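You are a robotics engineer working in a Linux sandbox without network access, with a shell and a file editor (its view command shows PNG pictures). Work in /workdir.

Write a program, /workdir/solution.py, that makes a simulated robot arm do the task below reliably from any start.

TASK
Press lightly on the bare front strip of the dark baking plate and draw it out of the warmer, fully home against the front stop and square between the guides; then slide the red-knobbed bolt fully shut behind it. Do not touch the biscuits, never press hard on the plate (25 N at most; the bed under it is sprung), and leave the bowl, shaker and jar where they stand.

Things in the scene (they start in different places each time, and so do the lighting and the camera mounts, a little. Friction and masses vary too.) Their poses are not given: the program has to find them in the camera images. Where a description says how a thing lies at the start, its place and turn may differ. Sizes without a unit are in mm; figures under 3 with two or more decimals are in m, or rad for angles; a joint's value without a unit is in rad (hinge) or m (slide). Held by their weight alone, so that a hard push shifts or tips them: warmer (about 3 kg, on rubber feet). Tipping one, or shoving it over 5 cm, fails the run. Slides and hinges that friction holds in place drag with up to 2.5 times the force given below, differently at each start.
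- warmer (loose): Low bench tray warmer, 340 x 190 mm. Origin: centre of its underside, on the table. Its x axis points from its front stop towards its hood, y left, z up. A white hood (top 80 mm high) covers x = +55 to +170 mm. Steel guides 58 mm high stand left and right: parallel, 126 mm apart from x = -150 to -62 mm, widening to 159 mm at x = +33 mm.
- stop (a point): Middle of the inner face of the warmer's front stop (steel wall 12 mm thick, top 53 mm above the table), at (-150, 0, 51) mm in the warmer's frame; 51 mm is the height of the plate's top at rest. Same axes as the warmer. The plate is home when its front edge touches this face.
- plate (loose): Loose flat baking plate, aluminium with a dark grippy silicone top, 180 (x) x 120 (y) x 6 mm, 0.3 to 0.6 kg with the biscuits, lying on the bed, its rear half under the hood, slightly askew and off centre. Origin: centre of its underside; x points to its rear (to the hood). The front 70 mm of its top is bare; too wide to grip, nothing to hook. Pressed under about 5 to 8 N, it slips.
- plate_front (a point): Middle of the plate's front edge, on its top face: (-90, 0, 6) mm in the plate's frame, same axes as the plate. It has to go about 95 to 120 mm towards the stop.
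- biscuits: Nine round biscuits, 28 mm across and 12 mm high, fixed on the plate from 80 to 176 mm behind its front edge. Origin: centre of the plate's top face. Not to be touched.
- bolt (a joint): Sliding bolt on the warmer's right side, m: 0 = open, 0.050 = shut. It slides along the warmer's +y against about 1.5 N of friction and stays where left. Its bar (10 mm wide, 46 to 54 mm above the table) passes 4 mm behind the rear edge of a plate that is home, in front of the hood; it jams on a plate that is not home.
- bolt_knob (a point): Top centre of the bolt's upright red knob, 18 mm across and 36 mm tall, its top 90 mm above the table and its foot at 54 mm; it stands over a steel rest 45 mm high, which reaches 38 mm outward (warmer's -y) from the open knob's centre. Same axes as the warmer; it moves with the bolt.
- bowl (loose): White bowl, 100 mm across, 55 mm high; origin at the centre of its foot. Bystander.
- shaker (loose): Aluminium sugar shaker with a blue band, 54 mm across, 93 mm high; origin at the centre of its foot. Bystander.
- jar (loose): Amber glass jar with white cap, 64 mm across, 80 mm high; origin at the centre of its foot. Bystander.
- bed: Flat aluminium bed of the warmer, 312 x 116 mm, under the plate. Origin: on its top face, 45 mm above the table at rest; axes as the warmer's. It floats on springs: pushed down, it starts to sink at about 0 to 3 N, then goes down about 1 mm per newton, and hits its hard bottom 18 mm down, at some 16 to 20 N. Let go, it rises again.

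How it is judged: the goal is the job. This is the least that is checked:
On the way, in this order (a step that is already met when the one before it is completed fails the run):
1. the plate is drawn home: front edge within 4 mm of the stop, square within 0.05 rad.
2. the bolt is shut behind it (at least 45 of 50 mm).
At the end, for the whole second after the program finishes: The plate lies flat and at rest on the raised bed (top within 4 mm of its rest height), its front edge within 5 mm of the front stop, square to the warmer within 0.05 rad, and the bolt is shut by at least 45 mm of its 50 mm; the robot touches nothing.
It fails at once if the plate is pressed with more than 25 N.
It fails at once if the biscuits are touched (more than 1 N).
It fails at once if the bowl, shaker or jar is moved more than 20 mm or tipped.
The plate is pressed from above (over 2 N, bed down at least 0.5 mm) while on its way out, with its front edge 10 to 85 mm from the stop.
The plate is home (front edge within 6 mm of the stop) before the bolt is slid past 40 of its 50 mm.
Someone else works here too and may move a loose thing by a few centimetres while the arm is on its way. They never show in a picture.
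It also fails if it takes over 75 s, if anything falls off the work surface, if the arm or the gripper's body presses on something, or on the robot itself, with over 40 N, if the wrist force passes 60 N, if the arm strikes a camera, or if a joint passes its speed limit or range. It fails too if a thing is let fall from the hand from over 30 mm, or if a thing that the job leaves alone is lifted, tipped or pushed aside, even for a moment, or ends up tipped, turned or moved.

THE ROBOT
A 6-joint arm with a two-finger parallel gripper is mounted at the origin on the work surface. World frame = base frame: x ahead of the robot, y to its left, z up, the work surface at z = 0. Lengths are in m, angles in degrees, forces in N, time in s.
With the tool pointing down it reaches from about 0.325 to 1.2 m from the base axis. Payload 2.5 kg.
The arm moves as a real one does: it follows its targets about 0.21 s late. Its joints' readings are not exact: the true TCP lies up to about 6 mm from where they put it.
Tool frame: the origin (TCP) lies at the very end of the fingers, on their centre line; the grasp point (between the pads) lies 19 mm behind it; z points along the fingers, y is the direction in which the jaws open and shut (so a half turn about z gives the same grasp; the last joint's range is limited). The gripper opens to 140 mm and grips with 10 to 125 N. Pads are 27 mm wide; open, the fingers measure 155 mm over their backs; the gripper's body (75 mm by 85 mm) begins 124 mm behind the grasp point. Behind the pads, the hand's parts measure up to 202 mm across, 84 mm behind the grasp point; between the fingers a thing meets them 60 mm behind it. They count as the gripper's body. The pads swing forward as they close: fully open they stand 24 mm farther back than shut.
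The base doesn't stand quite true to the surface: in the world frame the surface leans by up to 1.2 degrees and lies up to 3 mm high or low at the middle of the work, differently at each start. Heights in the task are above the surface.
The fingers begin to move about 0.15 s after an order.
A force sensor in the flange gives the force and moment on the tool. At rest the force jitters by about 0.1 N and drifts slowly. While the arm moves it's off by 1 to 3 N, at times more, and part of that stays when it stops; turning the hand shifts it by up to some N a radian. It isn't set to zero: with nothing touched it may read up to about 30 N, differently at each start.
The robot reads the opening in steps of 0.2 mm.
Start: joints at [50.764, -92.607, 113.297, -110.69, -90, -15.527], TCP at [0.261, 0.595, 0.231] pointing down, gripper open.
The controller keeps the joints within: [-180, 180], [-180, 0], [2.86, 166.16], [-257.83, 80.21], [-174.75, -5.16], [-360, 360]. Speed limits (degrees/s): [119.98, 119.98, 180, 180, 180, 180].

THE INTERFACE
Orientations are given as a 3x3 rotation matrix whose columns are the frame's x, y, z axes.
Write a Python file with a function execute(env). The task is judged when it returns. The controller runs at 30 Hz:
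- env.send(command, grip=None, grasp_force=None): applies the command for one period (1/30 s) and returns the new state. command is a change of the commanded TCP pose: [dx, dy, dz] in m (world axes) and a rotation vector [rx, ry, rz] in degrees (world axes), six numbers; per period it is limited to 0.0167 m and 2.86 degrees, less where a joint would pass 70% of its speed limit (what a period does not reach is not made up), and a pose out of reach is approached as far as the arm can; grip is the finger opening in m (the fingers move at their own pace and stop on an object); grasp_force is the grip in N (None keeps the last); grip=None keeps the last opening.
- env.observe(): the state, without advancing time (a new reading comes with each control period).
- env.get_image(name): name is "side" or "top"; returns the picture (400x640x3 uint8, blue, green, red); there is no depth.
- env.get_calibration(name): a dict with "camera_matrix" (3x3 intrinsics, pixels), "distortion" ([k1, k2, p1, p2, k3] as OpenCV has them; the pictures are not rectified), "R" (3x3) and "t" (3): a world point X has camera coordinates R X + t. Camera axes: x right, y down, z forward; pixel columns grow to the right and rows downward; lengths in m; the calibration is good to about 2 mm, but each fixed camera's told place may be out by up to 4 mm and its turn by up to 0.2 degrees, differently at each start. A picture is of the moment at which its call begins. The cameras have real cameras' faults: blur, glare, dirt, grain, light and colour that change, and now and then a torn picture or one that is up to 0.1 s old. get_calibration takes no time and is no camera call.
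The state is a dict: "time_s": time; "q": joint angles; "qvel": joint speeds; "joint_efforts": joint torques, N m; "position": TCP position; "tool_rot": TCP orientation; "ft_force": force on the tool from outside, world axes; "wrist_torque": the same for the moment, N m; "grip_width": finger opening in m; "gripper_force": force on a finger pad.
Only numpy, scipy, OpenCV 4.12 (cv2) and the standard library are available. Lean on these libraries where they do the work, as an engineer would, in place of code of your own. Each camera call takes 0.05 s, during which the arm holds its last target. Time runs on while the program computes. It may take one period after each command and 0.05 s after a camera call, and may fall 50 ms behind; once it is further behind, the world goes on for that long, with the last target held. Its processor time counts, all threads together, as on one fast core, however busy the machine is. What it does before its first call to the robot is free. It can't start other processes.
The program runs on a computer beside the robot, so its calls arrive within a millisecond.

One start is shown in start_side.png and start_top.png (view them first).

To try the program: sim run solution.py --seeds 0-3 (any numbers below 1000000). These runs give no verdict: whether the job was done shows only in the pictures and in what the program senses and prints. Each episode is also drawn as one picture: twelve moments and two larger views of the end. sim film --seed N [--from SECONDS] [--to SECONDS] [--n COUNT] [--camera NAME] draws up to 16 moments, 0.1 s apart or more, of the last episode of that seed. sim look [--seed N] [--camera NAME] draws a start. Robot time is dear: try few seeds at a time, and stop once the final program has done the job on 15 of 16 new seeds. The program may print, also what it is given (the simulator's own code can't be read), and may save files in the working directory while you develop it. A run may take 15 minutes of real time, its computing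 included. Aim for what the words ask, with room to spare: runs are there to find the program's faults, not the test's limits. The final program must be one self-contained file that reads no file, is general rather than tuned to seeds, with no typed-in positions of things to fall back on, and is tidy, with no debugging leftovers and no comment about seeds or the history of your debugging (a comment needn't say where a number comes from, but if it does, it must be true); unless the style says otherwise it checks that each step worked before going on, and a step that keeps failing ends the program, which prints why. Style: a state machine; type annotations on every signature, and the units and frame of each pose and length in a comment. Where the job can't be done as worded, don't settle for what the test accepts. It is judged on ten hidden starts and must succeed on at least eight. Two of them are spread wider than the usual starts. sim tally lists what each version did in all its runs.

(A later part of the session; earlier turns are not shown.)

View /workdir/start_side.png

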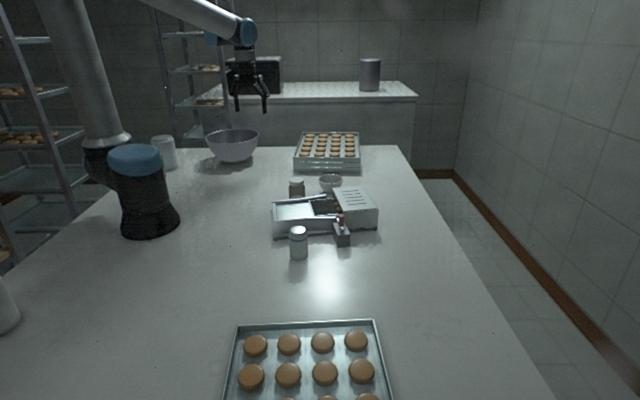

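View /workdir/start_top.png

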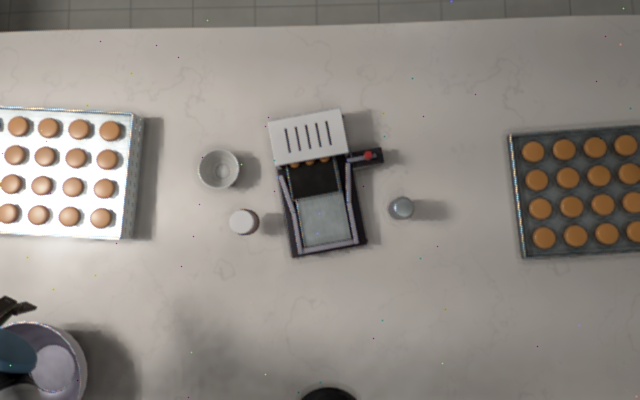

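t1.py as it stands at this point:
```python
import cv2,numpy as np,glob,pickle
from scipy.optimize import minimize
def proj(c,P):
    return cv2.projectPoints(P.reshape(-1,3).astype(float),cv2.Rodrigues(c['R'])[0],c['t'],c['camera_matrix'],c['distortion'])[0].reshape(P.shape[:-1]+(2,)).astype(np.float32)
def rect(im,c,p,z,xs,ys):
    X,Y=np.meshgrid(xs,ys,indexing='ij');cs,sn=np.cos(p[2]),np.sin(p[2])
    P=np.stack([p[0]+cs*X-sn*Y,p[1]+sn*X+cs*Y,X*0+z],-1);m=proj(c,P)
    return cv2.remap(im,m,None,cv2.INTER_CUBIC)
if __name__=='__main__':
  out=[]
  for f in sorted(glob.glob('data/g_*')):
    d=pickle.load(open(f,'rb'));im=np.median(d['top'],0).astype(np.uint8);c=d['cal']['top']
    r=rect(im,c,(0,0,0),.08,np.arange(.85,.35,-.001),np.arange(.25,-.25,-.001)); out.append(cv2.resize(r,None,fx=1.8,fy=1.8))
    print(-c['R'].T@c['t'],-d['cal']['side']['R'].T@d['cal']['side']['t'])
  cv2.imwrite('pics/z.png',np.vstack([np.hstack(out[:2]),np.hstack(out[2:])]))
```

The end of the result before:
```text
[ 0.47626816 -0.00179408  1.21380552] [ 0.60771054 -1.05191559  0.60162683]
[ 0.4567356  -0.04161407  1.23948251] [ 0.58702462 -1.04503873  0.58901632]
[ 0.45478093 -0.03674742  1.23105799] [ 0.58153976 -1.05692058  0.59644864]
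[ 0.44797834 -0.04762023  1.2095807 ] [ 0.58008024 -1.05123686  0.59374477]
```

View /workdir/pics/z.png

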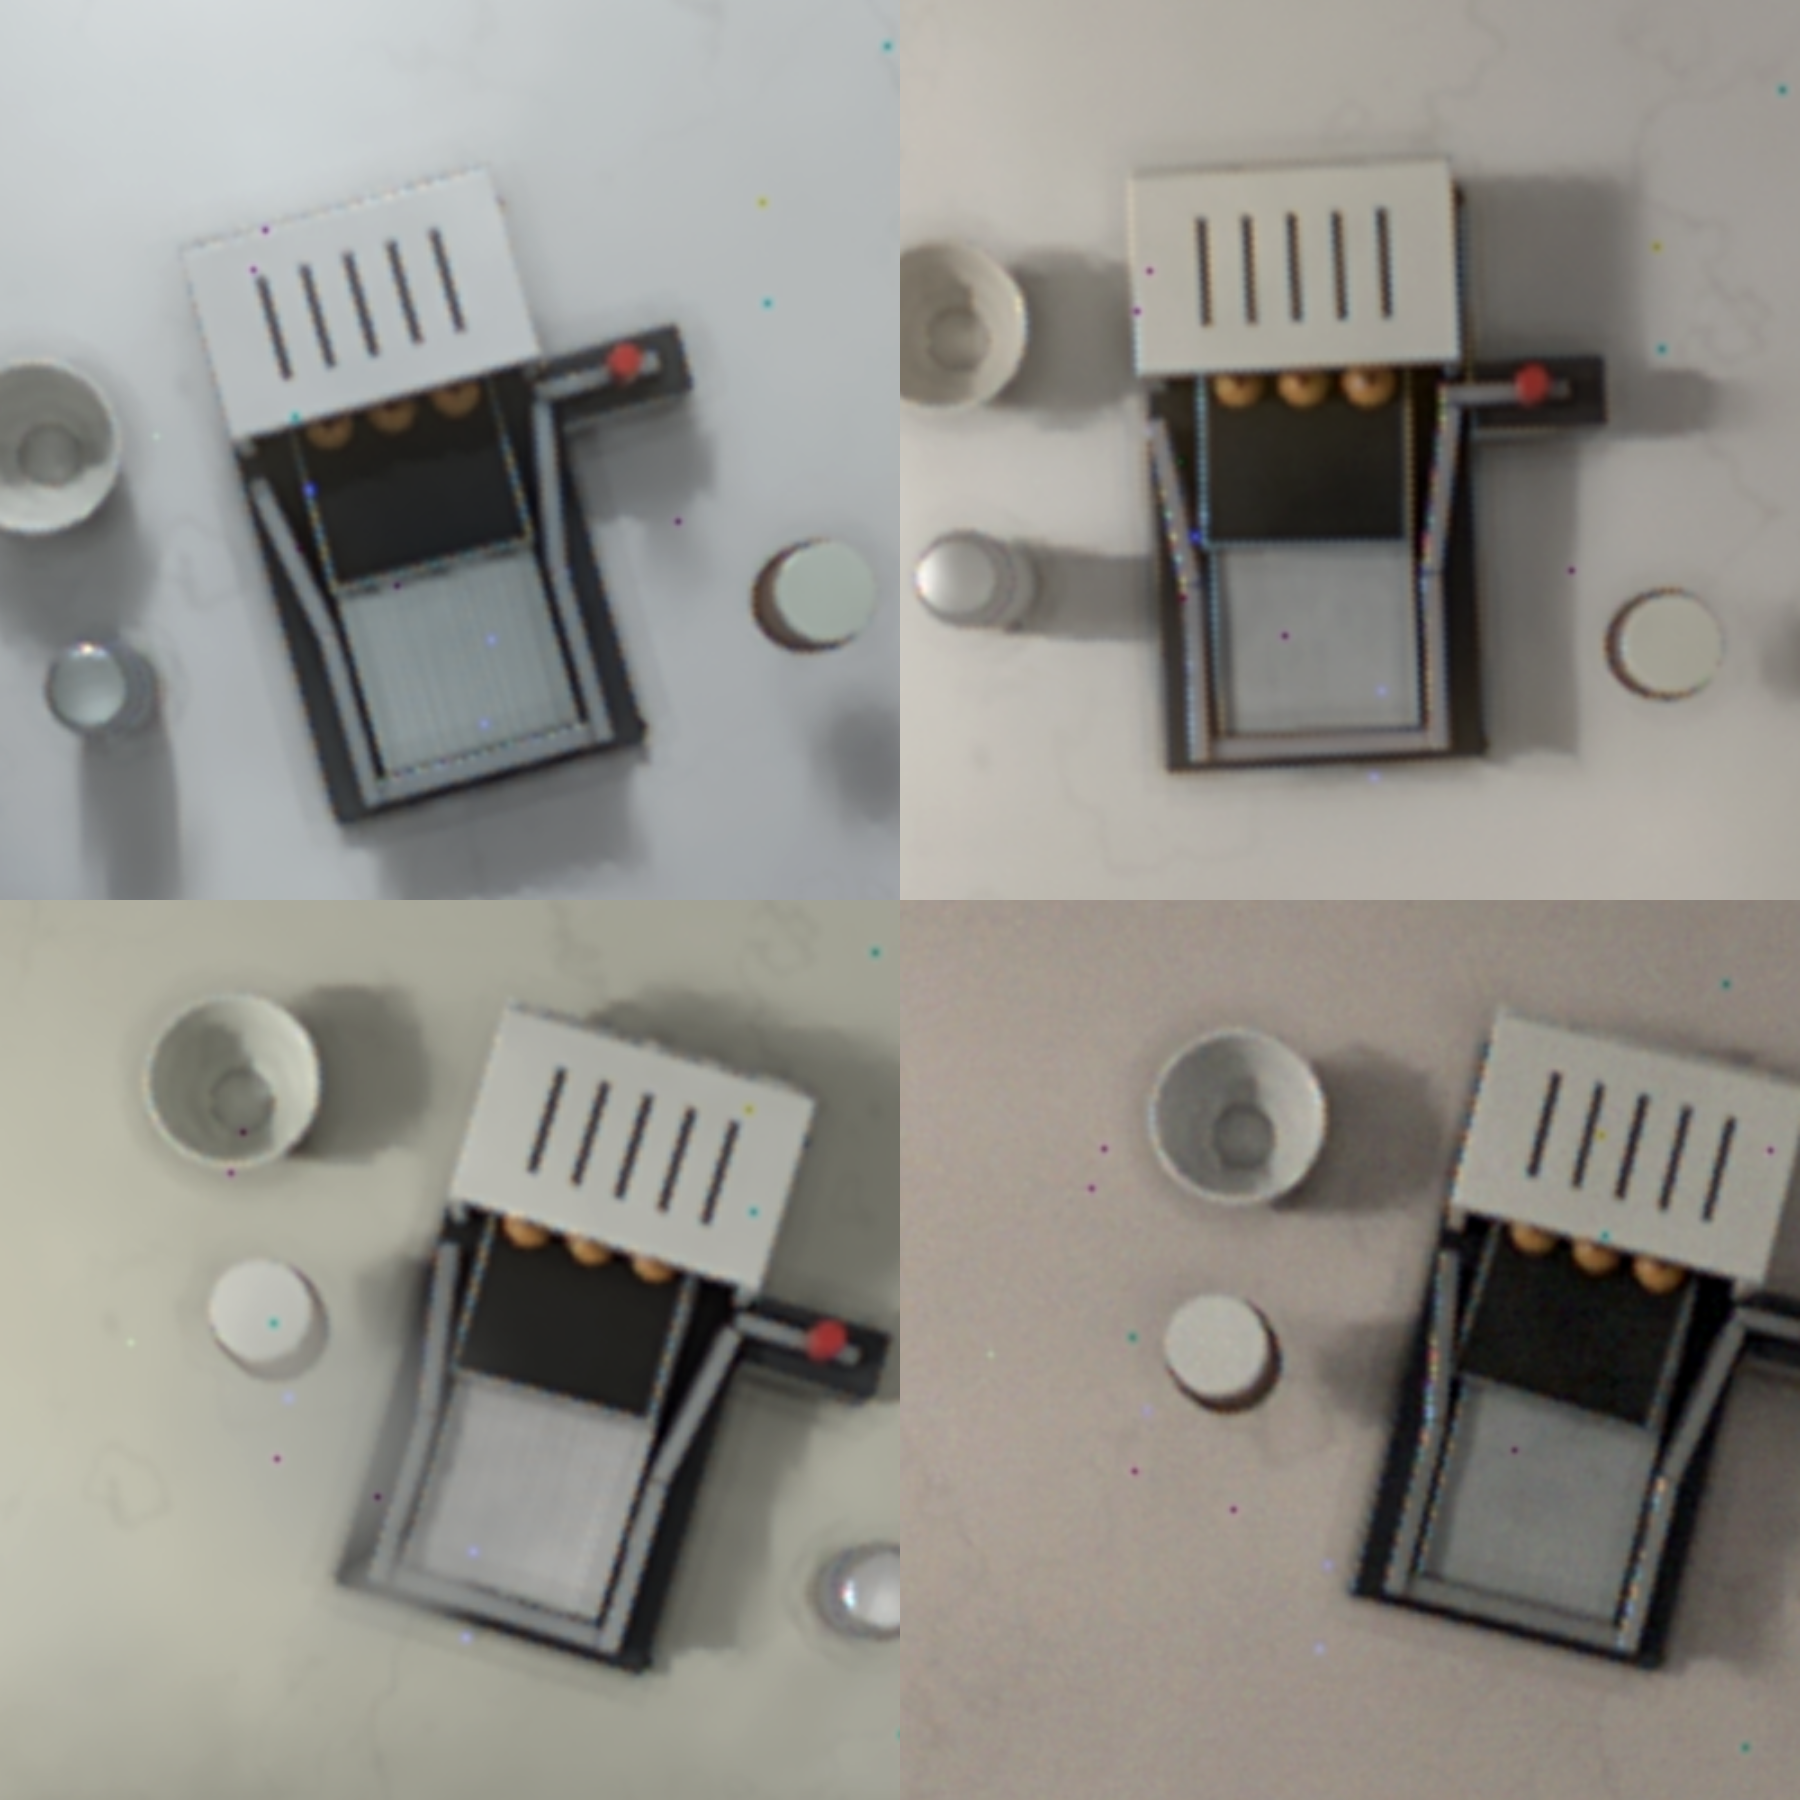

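```bash
cd /workdir; cat > t2.py <<'E'
from t1 import *
def tmpl(xs,ys,cx=.1125):
    X,Y=np.meshgrid(xs,ys,indexing='ij');from scipy.special import erf
    box=lambda u,h:.5*(erf((u+h)/.0025)-erf((u-h)/.0025))
    return (1-box(X-cx,.03)*sum(box(Y-k*.025,.002) for k in range(-2,3))).astype(np.float32)
O=[];S=[]
for f in sorted(glob.glob('data/g_*')):
    d=pickle.load(open(f,'rb'));im=np.median(d['top'],0).astype(np.uint8);c=d['cal']['top'];g=cv2.cvtColor(im,6).astype(np.float32)
    xs=np.arange(.068,.158,.002);ys=np.arange(-.076,.0761,.002);T=tmpl(xs,ys);best=(-1,)
    gx=np.arange(.3,.95,.002);gy=np.arange(-.5,.5,.002)
    for a in np.radians(np.arange(-24,25,4)):
        r=cv2.matchTemplate(rect(g,c,(0,0,a),.08,gx,gy),T,cv2.TM_CCOEFF_NORMED);_,m,_,l=cv2.minMaxLoc(r)
        u=np.array([gx[l[1]]-xs[0],gy[l[0]]-ys[0]])
        if m>best[0]:best=(m,np.cos(a)*u[0]-np.sin(a)*u[1],np.sin(a)*u[0]+np.cos(a)*u[1],a)
    fn=lambda p:-np.corrcoef(rect(g,c,p*[1,1,10],.08,xs,ys).ravel(),T.ravel())[0,1]
    p0=np.array(best[1:])/[1,1,10];r=minimize(fn,p0,method='Nelder-Mead',options=dict(initial_simplex=p0+np.vstack([np.zeros(3),np.eye(3)*.002]),xatol=2e-5));p=r.x*[1,1,10];print(best,p,r.fun)
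    X=np.arange(.2,-.2,-.0005);Y=np.arange(.12,-.19,-.0005)
    O.append([rect(im,c,p,z,X,Y) for z in(.08,.053,.09)])
    h=rect(g,c,p,.08,X,Y); pr=np.gradient(h[:,[90,100,380,390]].mean(1)); print('hood x',X[np.argmin(pr[200:330])+200],X[20+np.argmax(abs(pr[20:100]))])
    k=O[-1][2].astype(float);w=np.clip(k[...,2]-1.6*k[...,1],0,None);w[:,:400]=0;w=w>.4*w.max();i,j=np.nonzero(w);print('knob',X[i].mean(),Y[j].mean())
    s=np.median(d['side'],0).astype(np.uint8);cs=d['cal']['side'];S.append(rect(s,cs,p,.08,X,Y))
A=np.mean(O,0).astype(np.uint8)
for a in A:
    for x in np.arange(-.2,.2,.05): cv2.line(a,(0,int(round((.2-x)/.0005))),(20,int(round((.2-x)/.0005))),(0,0,255))
cv2.imwrite('pics/z.png',np.vstack([np.hstack(A),np.hstack(S[:3])]))
E
python3 t2.py
```

View /workdir/pics/z.png

```text
(0.9750398397445679, np.float64(0.5730507327560854), np.float64(0.018677732402887226), np.float64(0.2792526803190927)) [0.57254788 0.02026607 0.26728341] -0.984062778060368
hood x 0.058499999999999885 0.16749999999999998
knob 0.04289813374805586 -0.13231104199066895
(0.9571493864059448, np.float64(0.5898184061806908), np.float64(0.02320016660435747), np.float64(0.06981317007977318)) [0.58935252 0.02522618 0.05599264] -0.9751730509170283
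hood x 0.056999999999999884 0.16649999999999998
knob 0.04027856420626883 -0.12837967644084955
(0.9313121438026428, np.float64(0.6062432765365683), np.float64(-0.06980751860800123), np.float64(-0.2792526803190927)) [ 0.60598348 -0.06916272 -0.29247881] -0.9852669710252783
hood x 0.05549999999999988 0.16549999999999998
knob 0.039191761363636224 -0.13350946969696992
(0.9565596580505371, np.float64(0.6036635704902212), np.float64(-0.1324020153283102), np.float64(-0.20943951023931956)) [ 0.60408144 -0.12860206 -0.24596762] -0.9889867981242566
hood x 0.05549999999999988 0.16649999999999998
knob 0.039650442477875976 -0.12999380530973473
```

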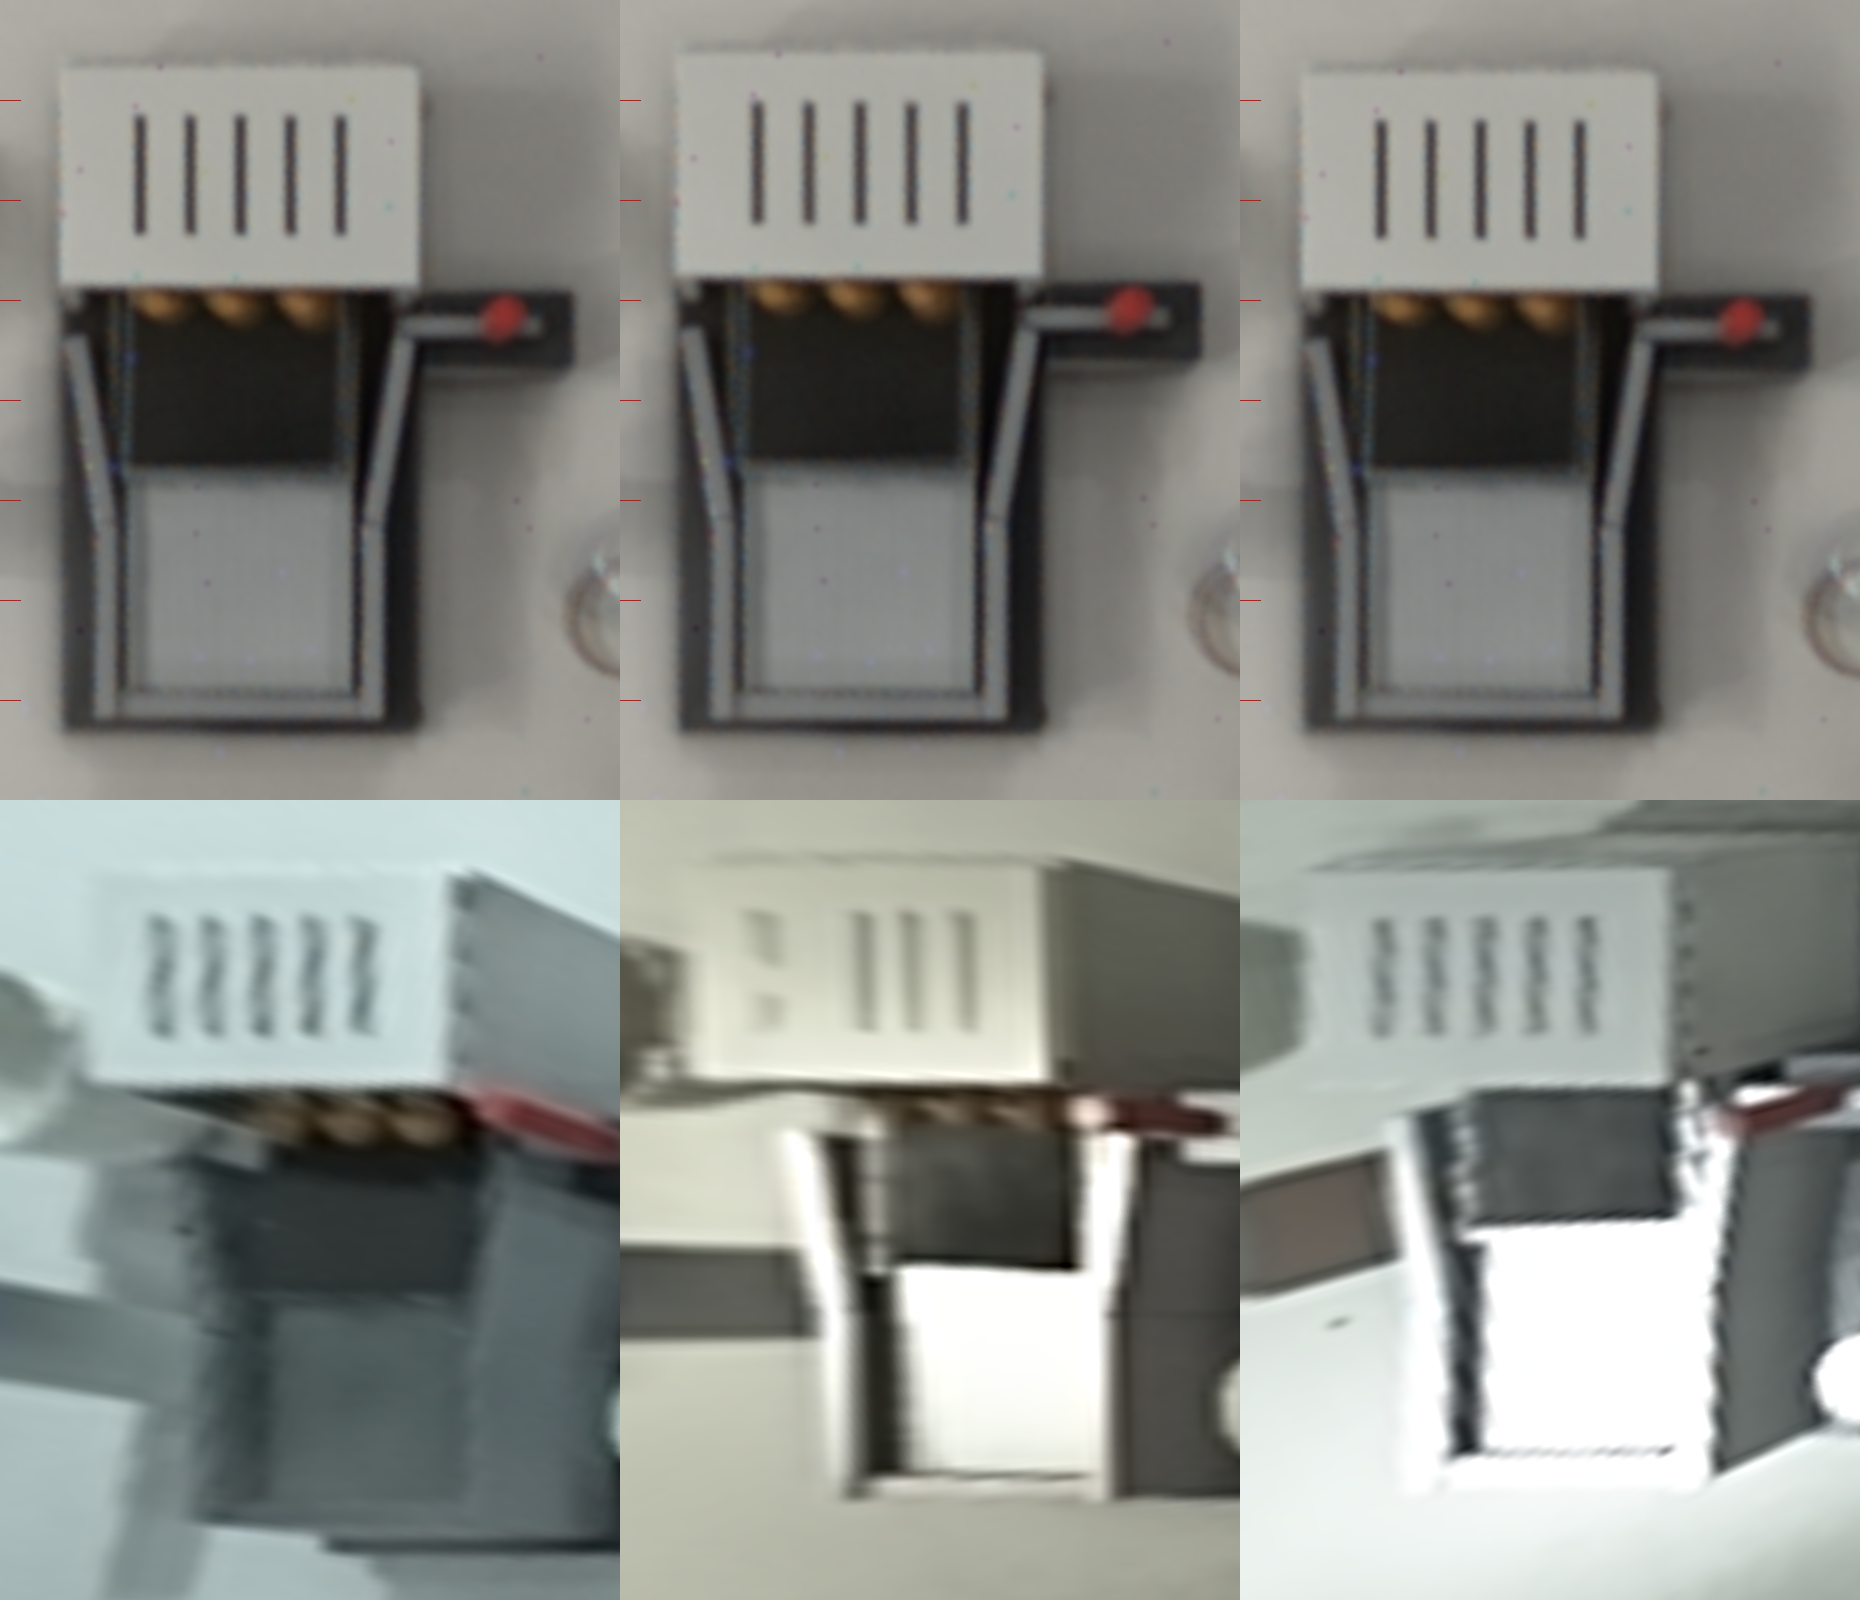

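```bash
cd /workdir; cat > solution.py <<'E'
"""Draw the baking plate home in the warmer, then shut the bolt behind it.

The shut fingertips press on the plate's bare strip and drag it to the stop; the back of a
finger then pushes the knob. The top camera finds the things and checks each result, the side
camera guards against things being moved while the arm hides them from above, and the wrist
force ends every contact move.

Units are m, rad, N and s. Frames: "world" is the robot's base frame; "warmer" has its origin
under the warmer's centre, x from the stop towards the hood, y left, z up.
"""
from __future__ import annotations

from collections import Counter, deque
from dataclasses import dataclass
from enum import Enum, auto
from typing import Any, Callable

import cv2
import numpy as np
from numpy.typing import ArrayLike, NDArray
from scipy.ndimage import gaussian_filter1d, map_coordinates
from scipy.optimize import minimize
from scipy.spatial.transform import Rotation
from scipy.special import erf
from scipy.stats import theilslopes

Array = NDArray[Any]

# The warmer's build (m, warmer frame).
HOOD_TOP_Z = 0.080
SLOTS_X = 0.111             # centre of the hood's five dark slots
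SLOT_PITCH = 0.025
SLOT_LENGTH = 0.060
SLOT_WIDTH = 0.004
GUIDE_TOP_Z = 0.058
GUIDE_Y = 0.068             # centre line of a guide's parallel part
GUIDE_WIDTH = 0.010
STOP_X = -0.150             # inner face
PLATE_TOP_Z = 0.051
PLATE_HALF_WIDTH = 0.060
PLATE_RIM = 0.003           # bright aluminium border round the dark silicone
KNOB_X = 0.039
KNOB_MID_Z = 0.080          # height at which the knob's red patch is located
KNOB_RADIUS = 0.009
KNOB_SHUT_Y = -0.080
BOLT_TRAVEL = 0.050

# Fingertip placement (m, warmer frame).
FINGER_THICKNESS = 0.0075   # from the TCP to the back of a shut finger
PARK = (-0.05, -0.31, 0.17)  # leaves the top camera a clear view
TRAVEL_Z = 0.14             # above the warmer and the bystanders
HOVER_Z = 0.105             # just above the hood and the knob
PRESS_INSET = 0.040         # behind the plate's front edge
PUSH_X = 0.035              # on the knob, a little away from the hood
PUSH_ABOVE_PLATE = 0.019    # fingertip height on the knob, over the plate's top
PUSH_RUN_UP = 0.015         # gap left between finger and knob on the way down

# Forces (N).
TOUCH_FORCE = 3.0
PRESS_FORCE = 12.0
PRESS_LIMIT = 19.0
BOLT_END_FORCE = 9.0

BED_STIFFNESS = 1000.0      # N/m
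PERIOD = 1.0 / 30.0         # s
ARM_LAG = 0.21              # s
MAX_ATTEMPTS = 3
UP = np.array([0.0, 0.0, 1.0])


class StepFailed(Exception):
    """A step did not have the effect it should have had."""


# ---------------------------------------------------------------------------- perception

@dataclass(frozen=True)
class Frame:
    """A level frame on the table: origin x, y (m) and yaw (rad) in the world frame."""
    x: float
    y: float
    yaw: float

    @property
    def axes(self) -> Array:
        """3x3 matrix whose columns are this frame's axes in the world frame."""
        c, s = np.cos(self.yaw), np.sin(self.yaw)
        return np.array([[c, -s, 0.0], [s, c, 0.0], [0.0, 0.0, 1.0]])

    def to_world(self, points: ArrayLike) -> Array:
        """Points (..., 3) in m, from this frame to the world frame."""
        return np.asarray(points) @ self.axes.T + [self.x, self.y, 0.0]

    def to_local(self, points: ArrayLike) -> Array:
        """Points (..., 3) in m, from the world frame to this frame."""
        return (np.asarray(points) - [self.x, self.y, 0.0]) @ self.axes


@dataclass(frozen=True)
class Scene:
    """What one look from above has found."""
    warmer: Frame
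    plate_x: float          # middle of the plate's front edge (m, warmer frame)
    plate_y: float
    plate_yaw: float        # rad, warmer frame
    knob_y: float           # m, warmer frame

    @property
    def gap(self) -> float:
        """Distance (m) from the plate's front edge to the stop."""
        return self.plate_x - STOP_X


class Camera:
    """One fixed, calibrated camera."""

    def __init__(self, env: Any, name: str) -> None:
        self.env, self.name = env, name
        self.calibration = {k: np.asarray(v, float) for k, v in env.get_calibration(name).items()}

    def capture(self, frames: int = 5) -> Array:
        """Median of several pictures, which removes grain and torn frames."""
        stack = np.stack([self.env.get_image(self.name) for _ in range(frames)])
        return np.sort(stack, axis=0)[frames // 2].astype(np.float32)

    def project(self, points: Array) -> Array:
        """Pixels (..., 2) of points (..., 3) given in m in the world frame."""
        c = self.calibration
        pixels, _ = cv2.projectPoints(points.reshape(-1, 3), cv2.Rodrigues(c["R"])[0], c["t"],
                                      c["camera_matrix"], c["distortion"])
        return pixels.reshape(*points.shape[:-1], 2).astype(np.float32)

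    def rectify(self, image: Array, frame: Frame, xs: Array, ys: Array, z: float) -> Array:
        """The image on the level grid xs (rows) by ys (columns) at height z, all m in frame."""
        grid = np.stack(np.broadcast_arrays(xs[:, None], ys[None, :], z), axis=-1)
        return cv2.remap(image, self.project(frame.to_world(grid)), None, cv2.INTER_CUBIC,
                         borderMode=cv2.BORDER_REPLICATE)


def band(offset: Array, width: float) -> Array:
    """Profile of a stripe of this width (m) at offsets (m) from its middle, with camera blur."""
    blur = 0.0025
    return 0.5 * (erf((offset + width / 2) / blur) - erf((offset - width / 2) / blur))


def correlation(a: Array, b: Array) -> float:
    """Normalised correlation of two patches of one size."""
    return float(cv2.matchTemplate(a.astype(np.float32), b.astype(np.float32),
                                   cv2.TM_CCOEFF_NORMED)[0, 0])


def find_warmer(camera: Camera, gray: Array) -> Frame:
    """Search the table for the hood's slots, then refine on the slots and both guides."""
    step = 0.0025           # m per rectified pixel
    slot_xs = SLOTS_X + step * np.arange(-17, 18)
    slot_ys = step * np.arange(-30, 31)
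    slots = -np.outer(band(slot_xs - SLOTS_X, SLOT_LENGTH),
                      sum(band(slot_ys - k * SLOT_PITCH, SLOT_WIDTH) for k in range(-2, 3)))

    # The table within the arm's reach (m, world frame), turned to each trial yaw.
    xs, ys = np.arange(0.2, 1.2, step), np.arange(-0.5, 0.5, step)
    table = camera.rectify(gray, Frame(0.0, 0.0, 0.0), xs, ys, HOOD_TOP_Z)
    best_score, start = -1.0, np.zeros(3)
    for degrees in range(-60, 61, 4):
        turn = cv2.getRotationMatrix2D((len(ys) / 2, len(xs) / 2), -degrees, 1.0)
        turned = cv2.warpAffine(table, turn, table.shape[::-1], borderMode=cv2.BORDER_REFLECT)
        match = cv2.matchTemplate(turned, slots.astype(np.float32), cv2.TM_CCOEFF_NORMED)
        _, score, _, (column, row) = cv2.minMaxLoc(match)
        column, row = cv2.invertAffineTransform(turn) @ [
            column - slot_ys[0] / step, row - slot_xs[0] / step, 1.0]
        if score > best_score:
            best_score = score
            start = np.array([xs[0] + row * step, ys[0] + column * step, np.radians(degrees)])

    guide_xs = np.linspace(-0.145, -0.070, 12)
    across = np.linspace(-0.004, 0.010, 8)      # outward from a guide's centre line
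    guide = np.tile(band(across, GUIDE_WIDTH), (len(guide_xs), 1))

    def scores(pose: Array) -> tuple[float, float]:
        """Match of the slots and of the guides for a world pose [x (m), y (m), yaw (rad)]."""
        frame = Frame(*pose)
        sides = [camera.rectify(gray, frame, guide_xs, side * (GUIDE_Y + across), GUIDE_TOP_Z)
                 for side in (1, -1)]
        return (correlation(camera.rectify(gray, frame, slot_xs, slot_ys, HOOD_TOP_Z), slots),
                correlation(sides[0] + sides[1], guide))

    pose = start
    for guide_weight in (0.0, 0.3):
        simplex = pose + np.vstack([np.zeros(3), np.diag([0.001, 0.001, 0.01])])
        pose = minimize(lambda p: -np.dot(scores(p), [1.0, guide_weight]), pose,
                        method="Nelder-Mead",
                        options={"initial_simplex": simplex, "xatol": 2e-4, "fatol": 1e-3}).x
    slot_score, guide_score = scores(pose)
    if slot_score < 0.75 or guide_score < 0.3:
        raise StepFailed(f"warmer not recognised (slots {slot_score:.2f}, guides {guide_score:.2f})")
    return Frame(*pose)


def find_plate(camera: Camera, gray: Array, warmer: Frame) -> tuple[float, float, float]:
    """Middle of the plate's front edge: x, y (m) and yaw (rad) in the warmer frame."""
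    step = 0.001            # m per rectified pixel
    xs, ys = np.arange(-0.165, 0.050, step), np.arange(-0.080, 0.0805, step)
    view = camera.rectify(gray, warmer, xs, ys, PLATE_TOP_Z)
    middle = np.flatnonzero(np.abs(ys) < 0.040)

    # The bare strip is the darkest long stretch; its front edge is where the dark ends.
    profile = np.median(view[:, middle], axis=1)
    length = 45
    inside = int(np.argmin(np.convolve(profile, np.ones(length), "valid"))) + length // 2
    dark, bright = profile[inside], np.percentile(profile[:inside], 95)
    if bright < 1.25 * dark + 5:
        raise StepFailed("the plate's front edge is not visible")
    row = np.flatnonzero(profile[:inside] > dark + 0.4 * (bright - dark))[-1]
    first = max(row - 6, 0)
    slope = gaussian_filter1d(gaussian_filter1d(view, 2.0, axis=1), 1.0, axis=0, order=1)
    edge = xs[first + np.argmin(slope[first:row + 8, middle], axis=0)]
    tilt = theilslopes(edge, ys[middle]).slope
    tilt, front = np.polyfit(ys[middle], np.clip(
        edge, *(np.median(edge - tilt * ys[middle]) + tilt * ys[middle] + d for d in (-0.002, 0.002))), 1)
    yaw = -float(np.arctan(tilt))

    # The two side rims fix the plate's offset.
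    behind = np.arange(0.008, 0.055, 2 * step)[:, None]
    offsets = np.arange(-0.018, 0.018, step / 2)
    sideways = gaussian_filter1d(view, 1.0, axis=1, order=1)
    strength = np.zeros(len(offsets))
    for side in (1, -1):
        y = offsets + side * (PLATE_HALF_WIDTH - PLATE_RIM - step) + yaw * behind
        x = np.broadcast_to(front + behind, y.shape)
        rim = side * map_coordinates(sideways, [(x - xs[0]) / step, (y - ys[0]) / step], order=1)
        strength += np.sqrt(np.maximum(rim.mean(axis=0), 0.0))
    offset = float(offsets[np.argmax(strength)])
    return float(front + tilt * offset - PLATE_RIM), offset, yaw


def find_knob(camera: Camera, image: Array, warmer: Frame) -> float:
    """The knob's place along its slide: y (m, warmer frame)."""
    xs, ys = KNOB_X + np.arange(-0.016, 0.016, 0.001), np.arange(-0.155, -0.058, 0.001)
    blue, green, red = cv2.split(camera.rectify(image, warmer, xs, ys, KNOB_MID_Z))
    redness = cv2.GaussianBlur(red - 2 * green + blue, (0, 0), 1.5)
    redness -= np.median(redness)
    count, _, stats, centres = cv2.connectedComponentsWithStats(
        (redness > max(0.5 * redness.max(), 15.0)).astype(np.uint8))
    if count < 2 or stats[1:, cv2.CC_STAT_AREA].max() < 80:
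        raise StepFailed("the red knob is not visible")
    column = centres[1 + np.argmax(stats[1:, cv2.CC_STAT_AREA]), 0]
    return float(np.interp(column, np.arange(len(ys)), ys))


def find_scene(camera: Camera, image: Array) -> Scene:
    """Warmer, plate and knob from one picture of the top camera."""
    gray = cv2.cvtColor(image, cv2.COLOR_BGR2GRAY)
    warmer = find_warmer(camera, gray)
    return Scene(warmer, *find_plate(camera, gray, warmer), find_knob(camera, image, warmer))


def has_moved(camera: Camera, before: Array, now: Array, scene: Scene) -> bool:
    return False


# ---------------------------------------------------------------------------- motion

class Arm:
    """Keeps the commanded TCP pose and a short history of the wrist force."""

    def __init__(self, env: Any) -> None:
        self.env = env
        self.state = env.observe()
        self.target = np.array(self.state["position"], float)           # m, world frame
        self.rotation = Rotation.from_matrix(self.state["tool_rot"])    # world frame
        self.forces: deque[Array] = deque([np.array(self.state["ft_force"])], maxlen=8)
        self.bias = self.forces[0]                                      # N, world frame

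    @property
    def position(self) -> Array:
        """Measured TCP position (m, world frame)."""
        return np.array(self.state["position"])

    @property
    def force(self) -> Array:
        """Force on the tool (N, world frame) since the last tare, lightly smoothed."""
        return np.mean(list(self.forces)[-2:], axis=0) - self.bias

    def step(self, target: Array, rotation: Rotation | None = None) -> None:
        """Command a TCP position (m) and orientation in the world frame for one period."""
        rotation = self.rotation if rotation is None else rotation
        turn = (rotation * self.rotation.inv()).as_rotvec(degrees=True)
        self.state = self.env.send(np.r_[target - self.target, turn], grip=0.0, grasp_force=60.0)
        self.target, self.rotation = np.array(target), rotation
        self.forces.append(np.array(self.state["ft_force"]))

    def hold(self, seconds: float) -> None:
        """Keep the commanded pose."""
        for _ in range(round(seconds / PERIOD)):
            self.step(self.target)

    def tare(self) -> None:
        """Come to rest and take the present force as zero."""
        self.hold(0.5)
        self.bias = np.mean(self.forces, axis=0)

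    def move(self, goal: Array, speed: float, rotation: Rotation | None = None) -> None:
        """Smooth straight move to goal (m, world frame) at a peak speed in m/s."""
        start, start_rotation = self.target, self.rotation
        turn = np.zeros(3) if rotation is None else (rotation * start_rotation.inv()).as_rotvec()
        seconds = np.pi / 2 * max(np.linalg.norm(goal - start) / speed, np.linalg.norm(turn), 0.2)
        for phase in np.linspace(0.0, np.pi, int(seconds / PERIOD) + 2)[1:]:
            share = (1 - np.cos(phase)) / 2
            self.step(start + share * (goal - start),
                      Rotation.from_rotvec(share * turn) * start_rotation)

    def probe(self, direction: Array, distance: float, speed: float, limit: float) -> bool:
        """Move up to distance (m) along a world unit vector at speed (m/s).

        Stops where it is and returns True once a force over limit (N) opposes the move.
        """
        for _ in range(round(distance / (speed * PERIOD))):
            self.step(self.target + direction * speed * PERIOD)
            if -self.force @ direction > limit:
                self.step(self.target - direction * min(speed * ARM_LAG, 0.015))
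                return True
        return False


def hand_down(warmer: Frame) -> Rotation:
    """Tool orientation (world frame): pointing down, jaws along the warmer's y."""
    return Rotation.from_matrix(warmer.axes @ np.diag([1.0, -1.0, -1.0]))


# ---------------------------------------------------------------------------- state machine

class State(Enum):
    INSPECT = auto()
    REACH_PLATE = auto()
    PRESS = auto()
    DRAW = auto()
    REACH_KNOB = auto()
    PUSH_BOLT = auto()
    PARK = auto()
    DONE = auto()


class Job:
    """The task as a state machine: each handler does one step and names the next."""

    def __init__(self, env: Any) -> None:
        self.arm = Arm(env)
        self.top, self.side = Camera(env, "top"), Camera(env, "side")
        self.scene: Scene | None = None
        self.side_view = np.empty(0)        # side picture taken together with the scene
        self.plate_z = PLATE_TOP_Z          # TCP height (m, world frame) at the plate's top
        self.handlers: dict[State, Callable[[], State]] = {
            State.INSPECT: self.inspect, State.REACH_PLATE: self.reach_plate,
            State.PRESS: self.press, State.DRAW: self.draw, State.REACH_KNOB: self.reach_knob,
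            State.PUSH_BOLT: self.push_bolt, State.PARK: self.park}

    def run(self) -> None:
        state = State.INSPECT
        visits: Counter[State] = Counter()
        while state is not State.DONE:
            visits[state] += 1
            if visits[State.PRESS] > 2 or visits[State.PUSH_BOLT] > 1 or visits[state]>4:
                return
            print(f"{self.arm.state['time_s']:.1f} {state}")
            try:
                state = self.handlers[state]()
            except StepFailed as error:
                print(error)
                state = State.PARK

    def inspect(self) -> State:
        self.side_view = self.side.capture(3)
        scene = self.scene = find_scene(self.top, self.top.capture())
        print(scene)
        if scene.gap > 0.003 or abs(scene.plate_yaw) > 0.03:
            return State.REACH_PLATE
        if scene.knob_y < KNOB_SHUT_Y - 0.004:
            return State.REACH_KNOB
        return State.DONE

    def hover(self, x: float, y: float) -> None:
        """Bring the fingertips just above the point x, y (m, warmer frame)."""
        arm, warmer = self.arm, self.scene.warmer
        arm.move(warmer.to_world([x, y, TRAVEL_Z]), 0.4, hand_down(warmer))
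        arm.move(warmer.to_world([x, y, HOVER_Z]), 0.15)
        arm.hold(0.3)
        self.top.capture(1)
        if has_moved(self.side, self.side_view, self.side.capture(3), self.scene):
            raise StepFailed("things were moved while the arm was on its way")

    def reach_plate(self) -> State:
        scene = self.scene
        self.hover(scene.plate_x + PRESS_INSET, scene.plate_y + PRESS_INSET * scene.plate_yaw)
        return State.PRESS

    def press(self) -> State:
        arm = self.arm
        arm.tare()
        if arm.probe(-UP, HOVER_Z - PLATE_TOP_Z - 0.015, 0.03, 5.0):
            raise StepFailed("the fingers met something above the plate")
        arm.tare()
        if not arm.probe(-UP, 0.035, 0.012, TOUCH_FORCE):
            raise StepFailed("the fingers did not find the plate")
        arm.hold(0.3)
        self.plate_z = arm.position[2] + arm.force[2] / BED_STIFFNESS
        for _ in range(60):
            arm.step(arm.target - UP * PERIOD * np.clip(1.5 * (PRESS_FORCE - arm.force[2]) / BED_STIFFNESS, -0.01, 0.01))
        print('plate_z', self.plate_z, arm.position, arm.force)
        return State.DRAW

    def draw(self) -> State:
        arm, scene = self.arm, self.scene
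        axes = scene.warmer.axes
        start = arm.target
        distance = scene.gap + 0.008
        travelled = 0.0
        while travelled < distance:
            force = arm.force @ axes
            speed = min(0.005 + travelled * 2, 0.03, 0.008 + max(scene.gap - 0.008 - travelled, 0) * 1.5)
            side = -(scene.plate_y + PRESS_INSET * scene.plate_yaw) / (0.6 * scene.gap) * speed * (travelled < 0.6 * scene.gap)
            velocity = np.array([-speed, side, np.clip(force[2] - PRESS_FORCE, -5, 5) / BED_STIFFNESS])
            arm.step(arm.target + axes @ velocity * PERIOD)
            travelled += speed * PERIOD
            if force[2] > PRESS_LIMIT:
                raise StepFailed("too hard")
        arm.hold(0.4)
        for _ in range(20):
            force = arm.force @ axes
            arm.step(arm.target + axes @ [np.clip((force[0] - 3) * 0.0003, 0, 0.002), 0, 0] * PERIOD)
        arm.move(arm.target + UP * 0.02, 0.03)
        return State.PARK

    def reach_knob(self) -> State:
        self.hover(PUSH_X, self.scene.knob_y - KNOB_RADIUS - FINGER_THICKNESS - PUSH_RUN_UP)
        return State.PUSH_BOLT

    def push_bolt(self) -> State:
        arm, scene = self.arm, self.scene
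        along = scene.warmer.axes[:, 1]
        arm.tare()
        if arm.probe(-UP, arm.target[2] - self.plate_z - PUSH_ABOVE_PLATE, 0.025, 4.0):
            raise StepFailed("the fingers met something beside the knob")
        arm.tare()
        remaining = KNOB_SHUT_Y - scene.knob_y + PUSH_RUN_UP
        hit = arm.probe(along, remaining - 0.012, 0.02, BOLT_END_FORCE) or arm.probe(along, 0.026, 0.006, BOLT_END_FORCE)
        print('bolt', hit, scene.warmer.to_local(arm.position))
        arm.move(arm.target - along * 0.01, 0.05)
        return State.PARK

    def park(self) -> State:
        arm = self.arm
        if self.scene is not None:
            arm.move(np.r_[arm.target[:2], max(arm.target[2], TRAVEL_Z)], 0.2)
            arm.move(self.scene.warmer.to_world(PARK), 0.4)
        arm.hold(0.3)
        return State.INSPECT


def execute(env: Any) -> None:
    """Entry point."""
    Job(env).run()
E
cat > rec.txt <<'E'

_exec=execute
def execute(env):
    import pickle,time,sys
    L={'s':[],'im':[],'cal':{n:env.get_calibration(n) for n in('top','side')}}
    class W:
        def __getattr__(s,k): return getattr(env,k)
        def send(s,c,**k):
            r=env.send(c,**k); f=sys._getframe(1); n=[]
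            while f and f.f_code.co_name!='run': n.append(f.f_code.co_name); f=f.f_back
            L['s'].append((dict(r),np.array(c),n[-1] if n else '')); return r
        def get_image(s,n):
            i=env.get_image(n); L['im'].append((n,env.observe()['time_s'],i)); return i
    try: _exec(W())
    finally:
        fn='/workdir/data/r_%d.pkl'%(time.time_ns()//1000%10**11); print(fn); pickle.dump(L,open(fn,'wb'))
E
cat > t3.py <<'E'
import solution as S,cv2,numpy as np,glob,pickle,time
class E:
    def __init__(s,c):s.c=c
    def get_calibration(s,n):return s.c[n]
if __name__=='__main__':
  for f in sorted(glob.glob('data/g_*')):
    d=pickle.load(open(f,'rb'));c=S.Camera(E(d['cal']),'top');t=time.process_time()
    s=S.find_scene(c,np.median(d['top'],0).astype(np.float32));print(np.round([s.warmer.x,s.warmer.y,s.warmer.yaw,s.gap,s.plate_y,s.plate_yaw,s.knob_y],4),time.process_time()-t)
  O=[]
  for k in range(10,34):
    im=cv2.imread('data/top_%d.png'%k).astype(np.float32)
    try:s=S.find_scene(c,im)
    except S.StepFailed as e:print(k,e);continue
    print(k,np.round([s.warmer.x,s.warmer.y,s.warmer.yaw,s.gap,s.plate_y,s.plate_yaw,s.knob_y],4))
    X=np.arange(.18,-.18,-.001);Y=np.arange(.12,-.18,-.001);r=np.clip(c.rectify(im,s.warmer,X,Y,.051),0,255).astype(np.uint8)
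    P=S.Frame(s.plate_x,s.plate_y,s.plate_yaw).to_world([[.07,.06,0],[0,.06,0],[0,-.06,0],[.07,-.06,0]])
    cv2.polylines(r,[np.int32(np.c_[.12-P[:,1],.18-P[:,0]]*16000)],0,(0,255,0),1,cv2.LINE_AA,4)
    for y in(57,183):cv2.line(r,(y,250),(y,330),(0,0,255))
    O.append(r)
  O+=[O[0]*0]*(24-len(O));cv2.imwrite('pics/z.png',np.vstack([np.hstack(O[i*6:i*6+6]) for i in range(4)]))
E
python3 t3.py
```

View /workdir/pics/z.png

```text
[ 5.741e-01  2.060e-02  2.686e-01  1.120e-01 -5.000e-04 -7.200e-03
 -1.333e-01] 1.0640719220000001
[ 0.5908  0.0257  0.0526  0.1085  0.003  -0.0412 -0.1288] 0.9410242069999999
[ 0.6072 -0.0699 -0.2895  0.117   0.0045  0.0277 -0.134 ] 0.9193317829999996
[ 0.6055 -0.1294 -0.2418  0.115   0.009  -0.0546 -0.1303] 0.9281335000000004
10 [ 0.5479 -0.0843  0.0995  0.1139  0.0065 -0.026  -0.1281]
11 [ 5.624e-01 -5.260e-02  1.946e-01  1.217e-01 -5.000e-04 -2.970e-02
 -1.245e-01]
12 [ 0.6336  0.1625 -0.2076  0.1117  0.     -0.0462 -0.1299]
13 [ 0.5969  0.0966  0.0829  0.1215 -0.004  -0.013  -0.1319]
14 [ 0.548  -0.1206  0.2085  0.1161 -0.001   0.0331 -0.1279]
15 [ 0.5776  0.0432 -0.2412  0.1175 -0.002  -0.0214 -0.1262]
16 [ 5.871e-01 -7.000e-03 -4.890e-02  1.161e-01 -5.000e-04  3.460e-02
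 -1.303e-01]
17 [ 0.5772 -0.09   -0.106   0.1144 -0.003   0.0132 -0.126 ]
18 [ 0.5766  0.1101 -0.2309  0.1214  0.0015  0.0142 -0.1294]
19 [ 0.6101  0.1459 -0.264   0.1136  0.0035  0.0218 -0.1324]
20 warmer not recognised (slots 0.74, guides 0.89)
21 [ 6.038e-01  1.498e-01  4.440e-02  1.146e-01  5.000e-04 -4.410e-02
 -1.297e-01]
22 [ 0.6116 -0.0575  0.0843  0.1125  0.0045  0.0443 -0.1319]
23 [ 0.5537  0.0873 -0.245   0.1168  0.0075 -0.0289 -0.1298]
24 [ 0.587  -0.0416  0.0021  0.119   0.008  -0.0676 -0.1263]
25 [ 0.612   0.0021 -0.2204  0.1154 -0.001   0.0151 -0.1267]
26 [ 0.5457 -0.0677  0.118   0.1206  0.006  -0.0442 -0.1253]
27 [ 0.5681 -0.0574 -0.1214  0.1231  0.009  -0.0373 -0.1247]
28 [ 0.6118  0.0342 -0.2731  0.1123 -0.006   0.0508 -0.1288]
29 [ 0.5848  0.1424 -0.1273  0.1078 -0.0065 -0.0059 -0.1339]
30 [ 5.555e-01 -1.478e-01  2.683e-01  1.110e-01 -5.000e-04 -1.310e-02
 -1.312e-01]
31 [ 6.001e-01  4.260e-02  4.000e-04  1.174e-01 -5.000e-03 -2.180e-02
 -1.312e-01]
32 [ 0.605   0.102  -0.1095  0.1171  0.006   0.0193 -0.1297]
33 [ 0.6275  0.1191 -0.1748  0.1138 -0.003   0.012  -0.1362]
```

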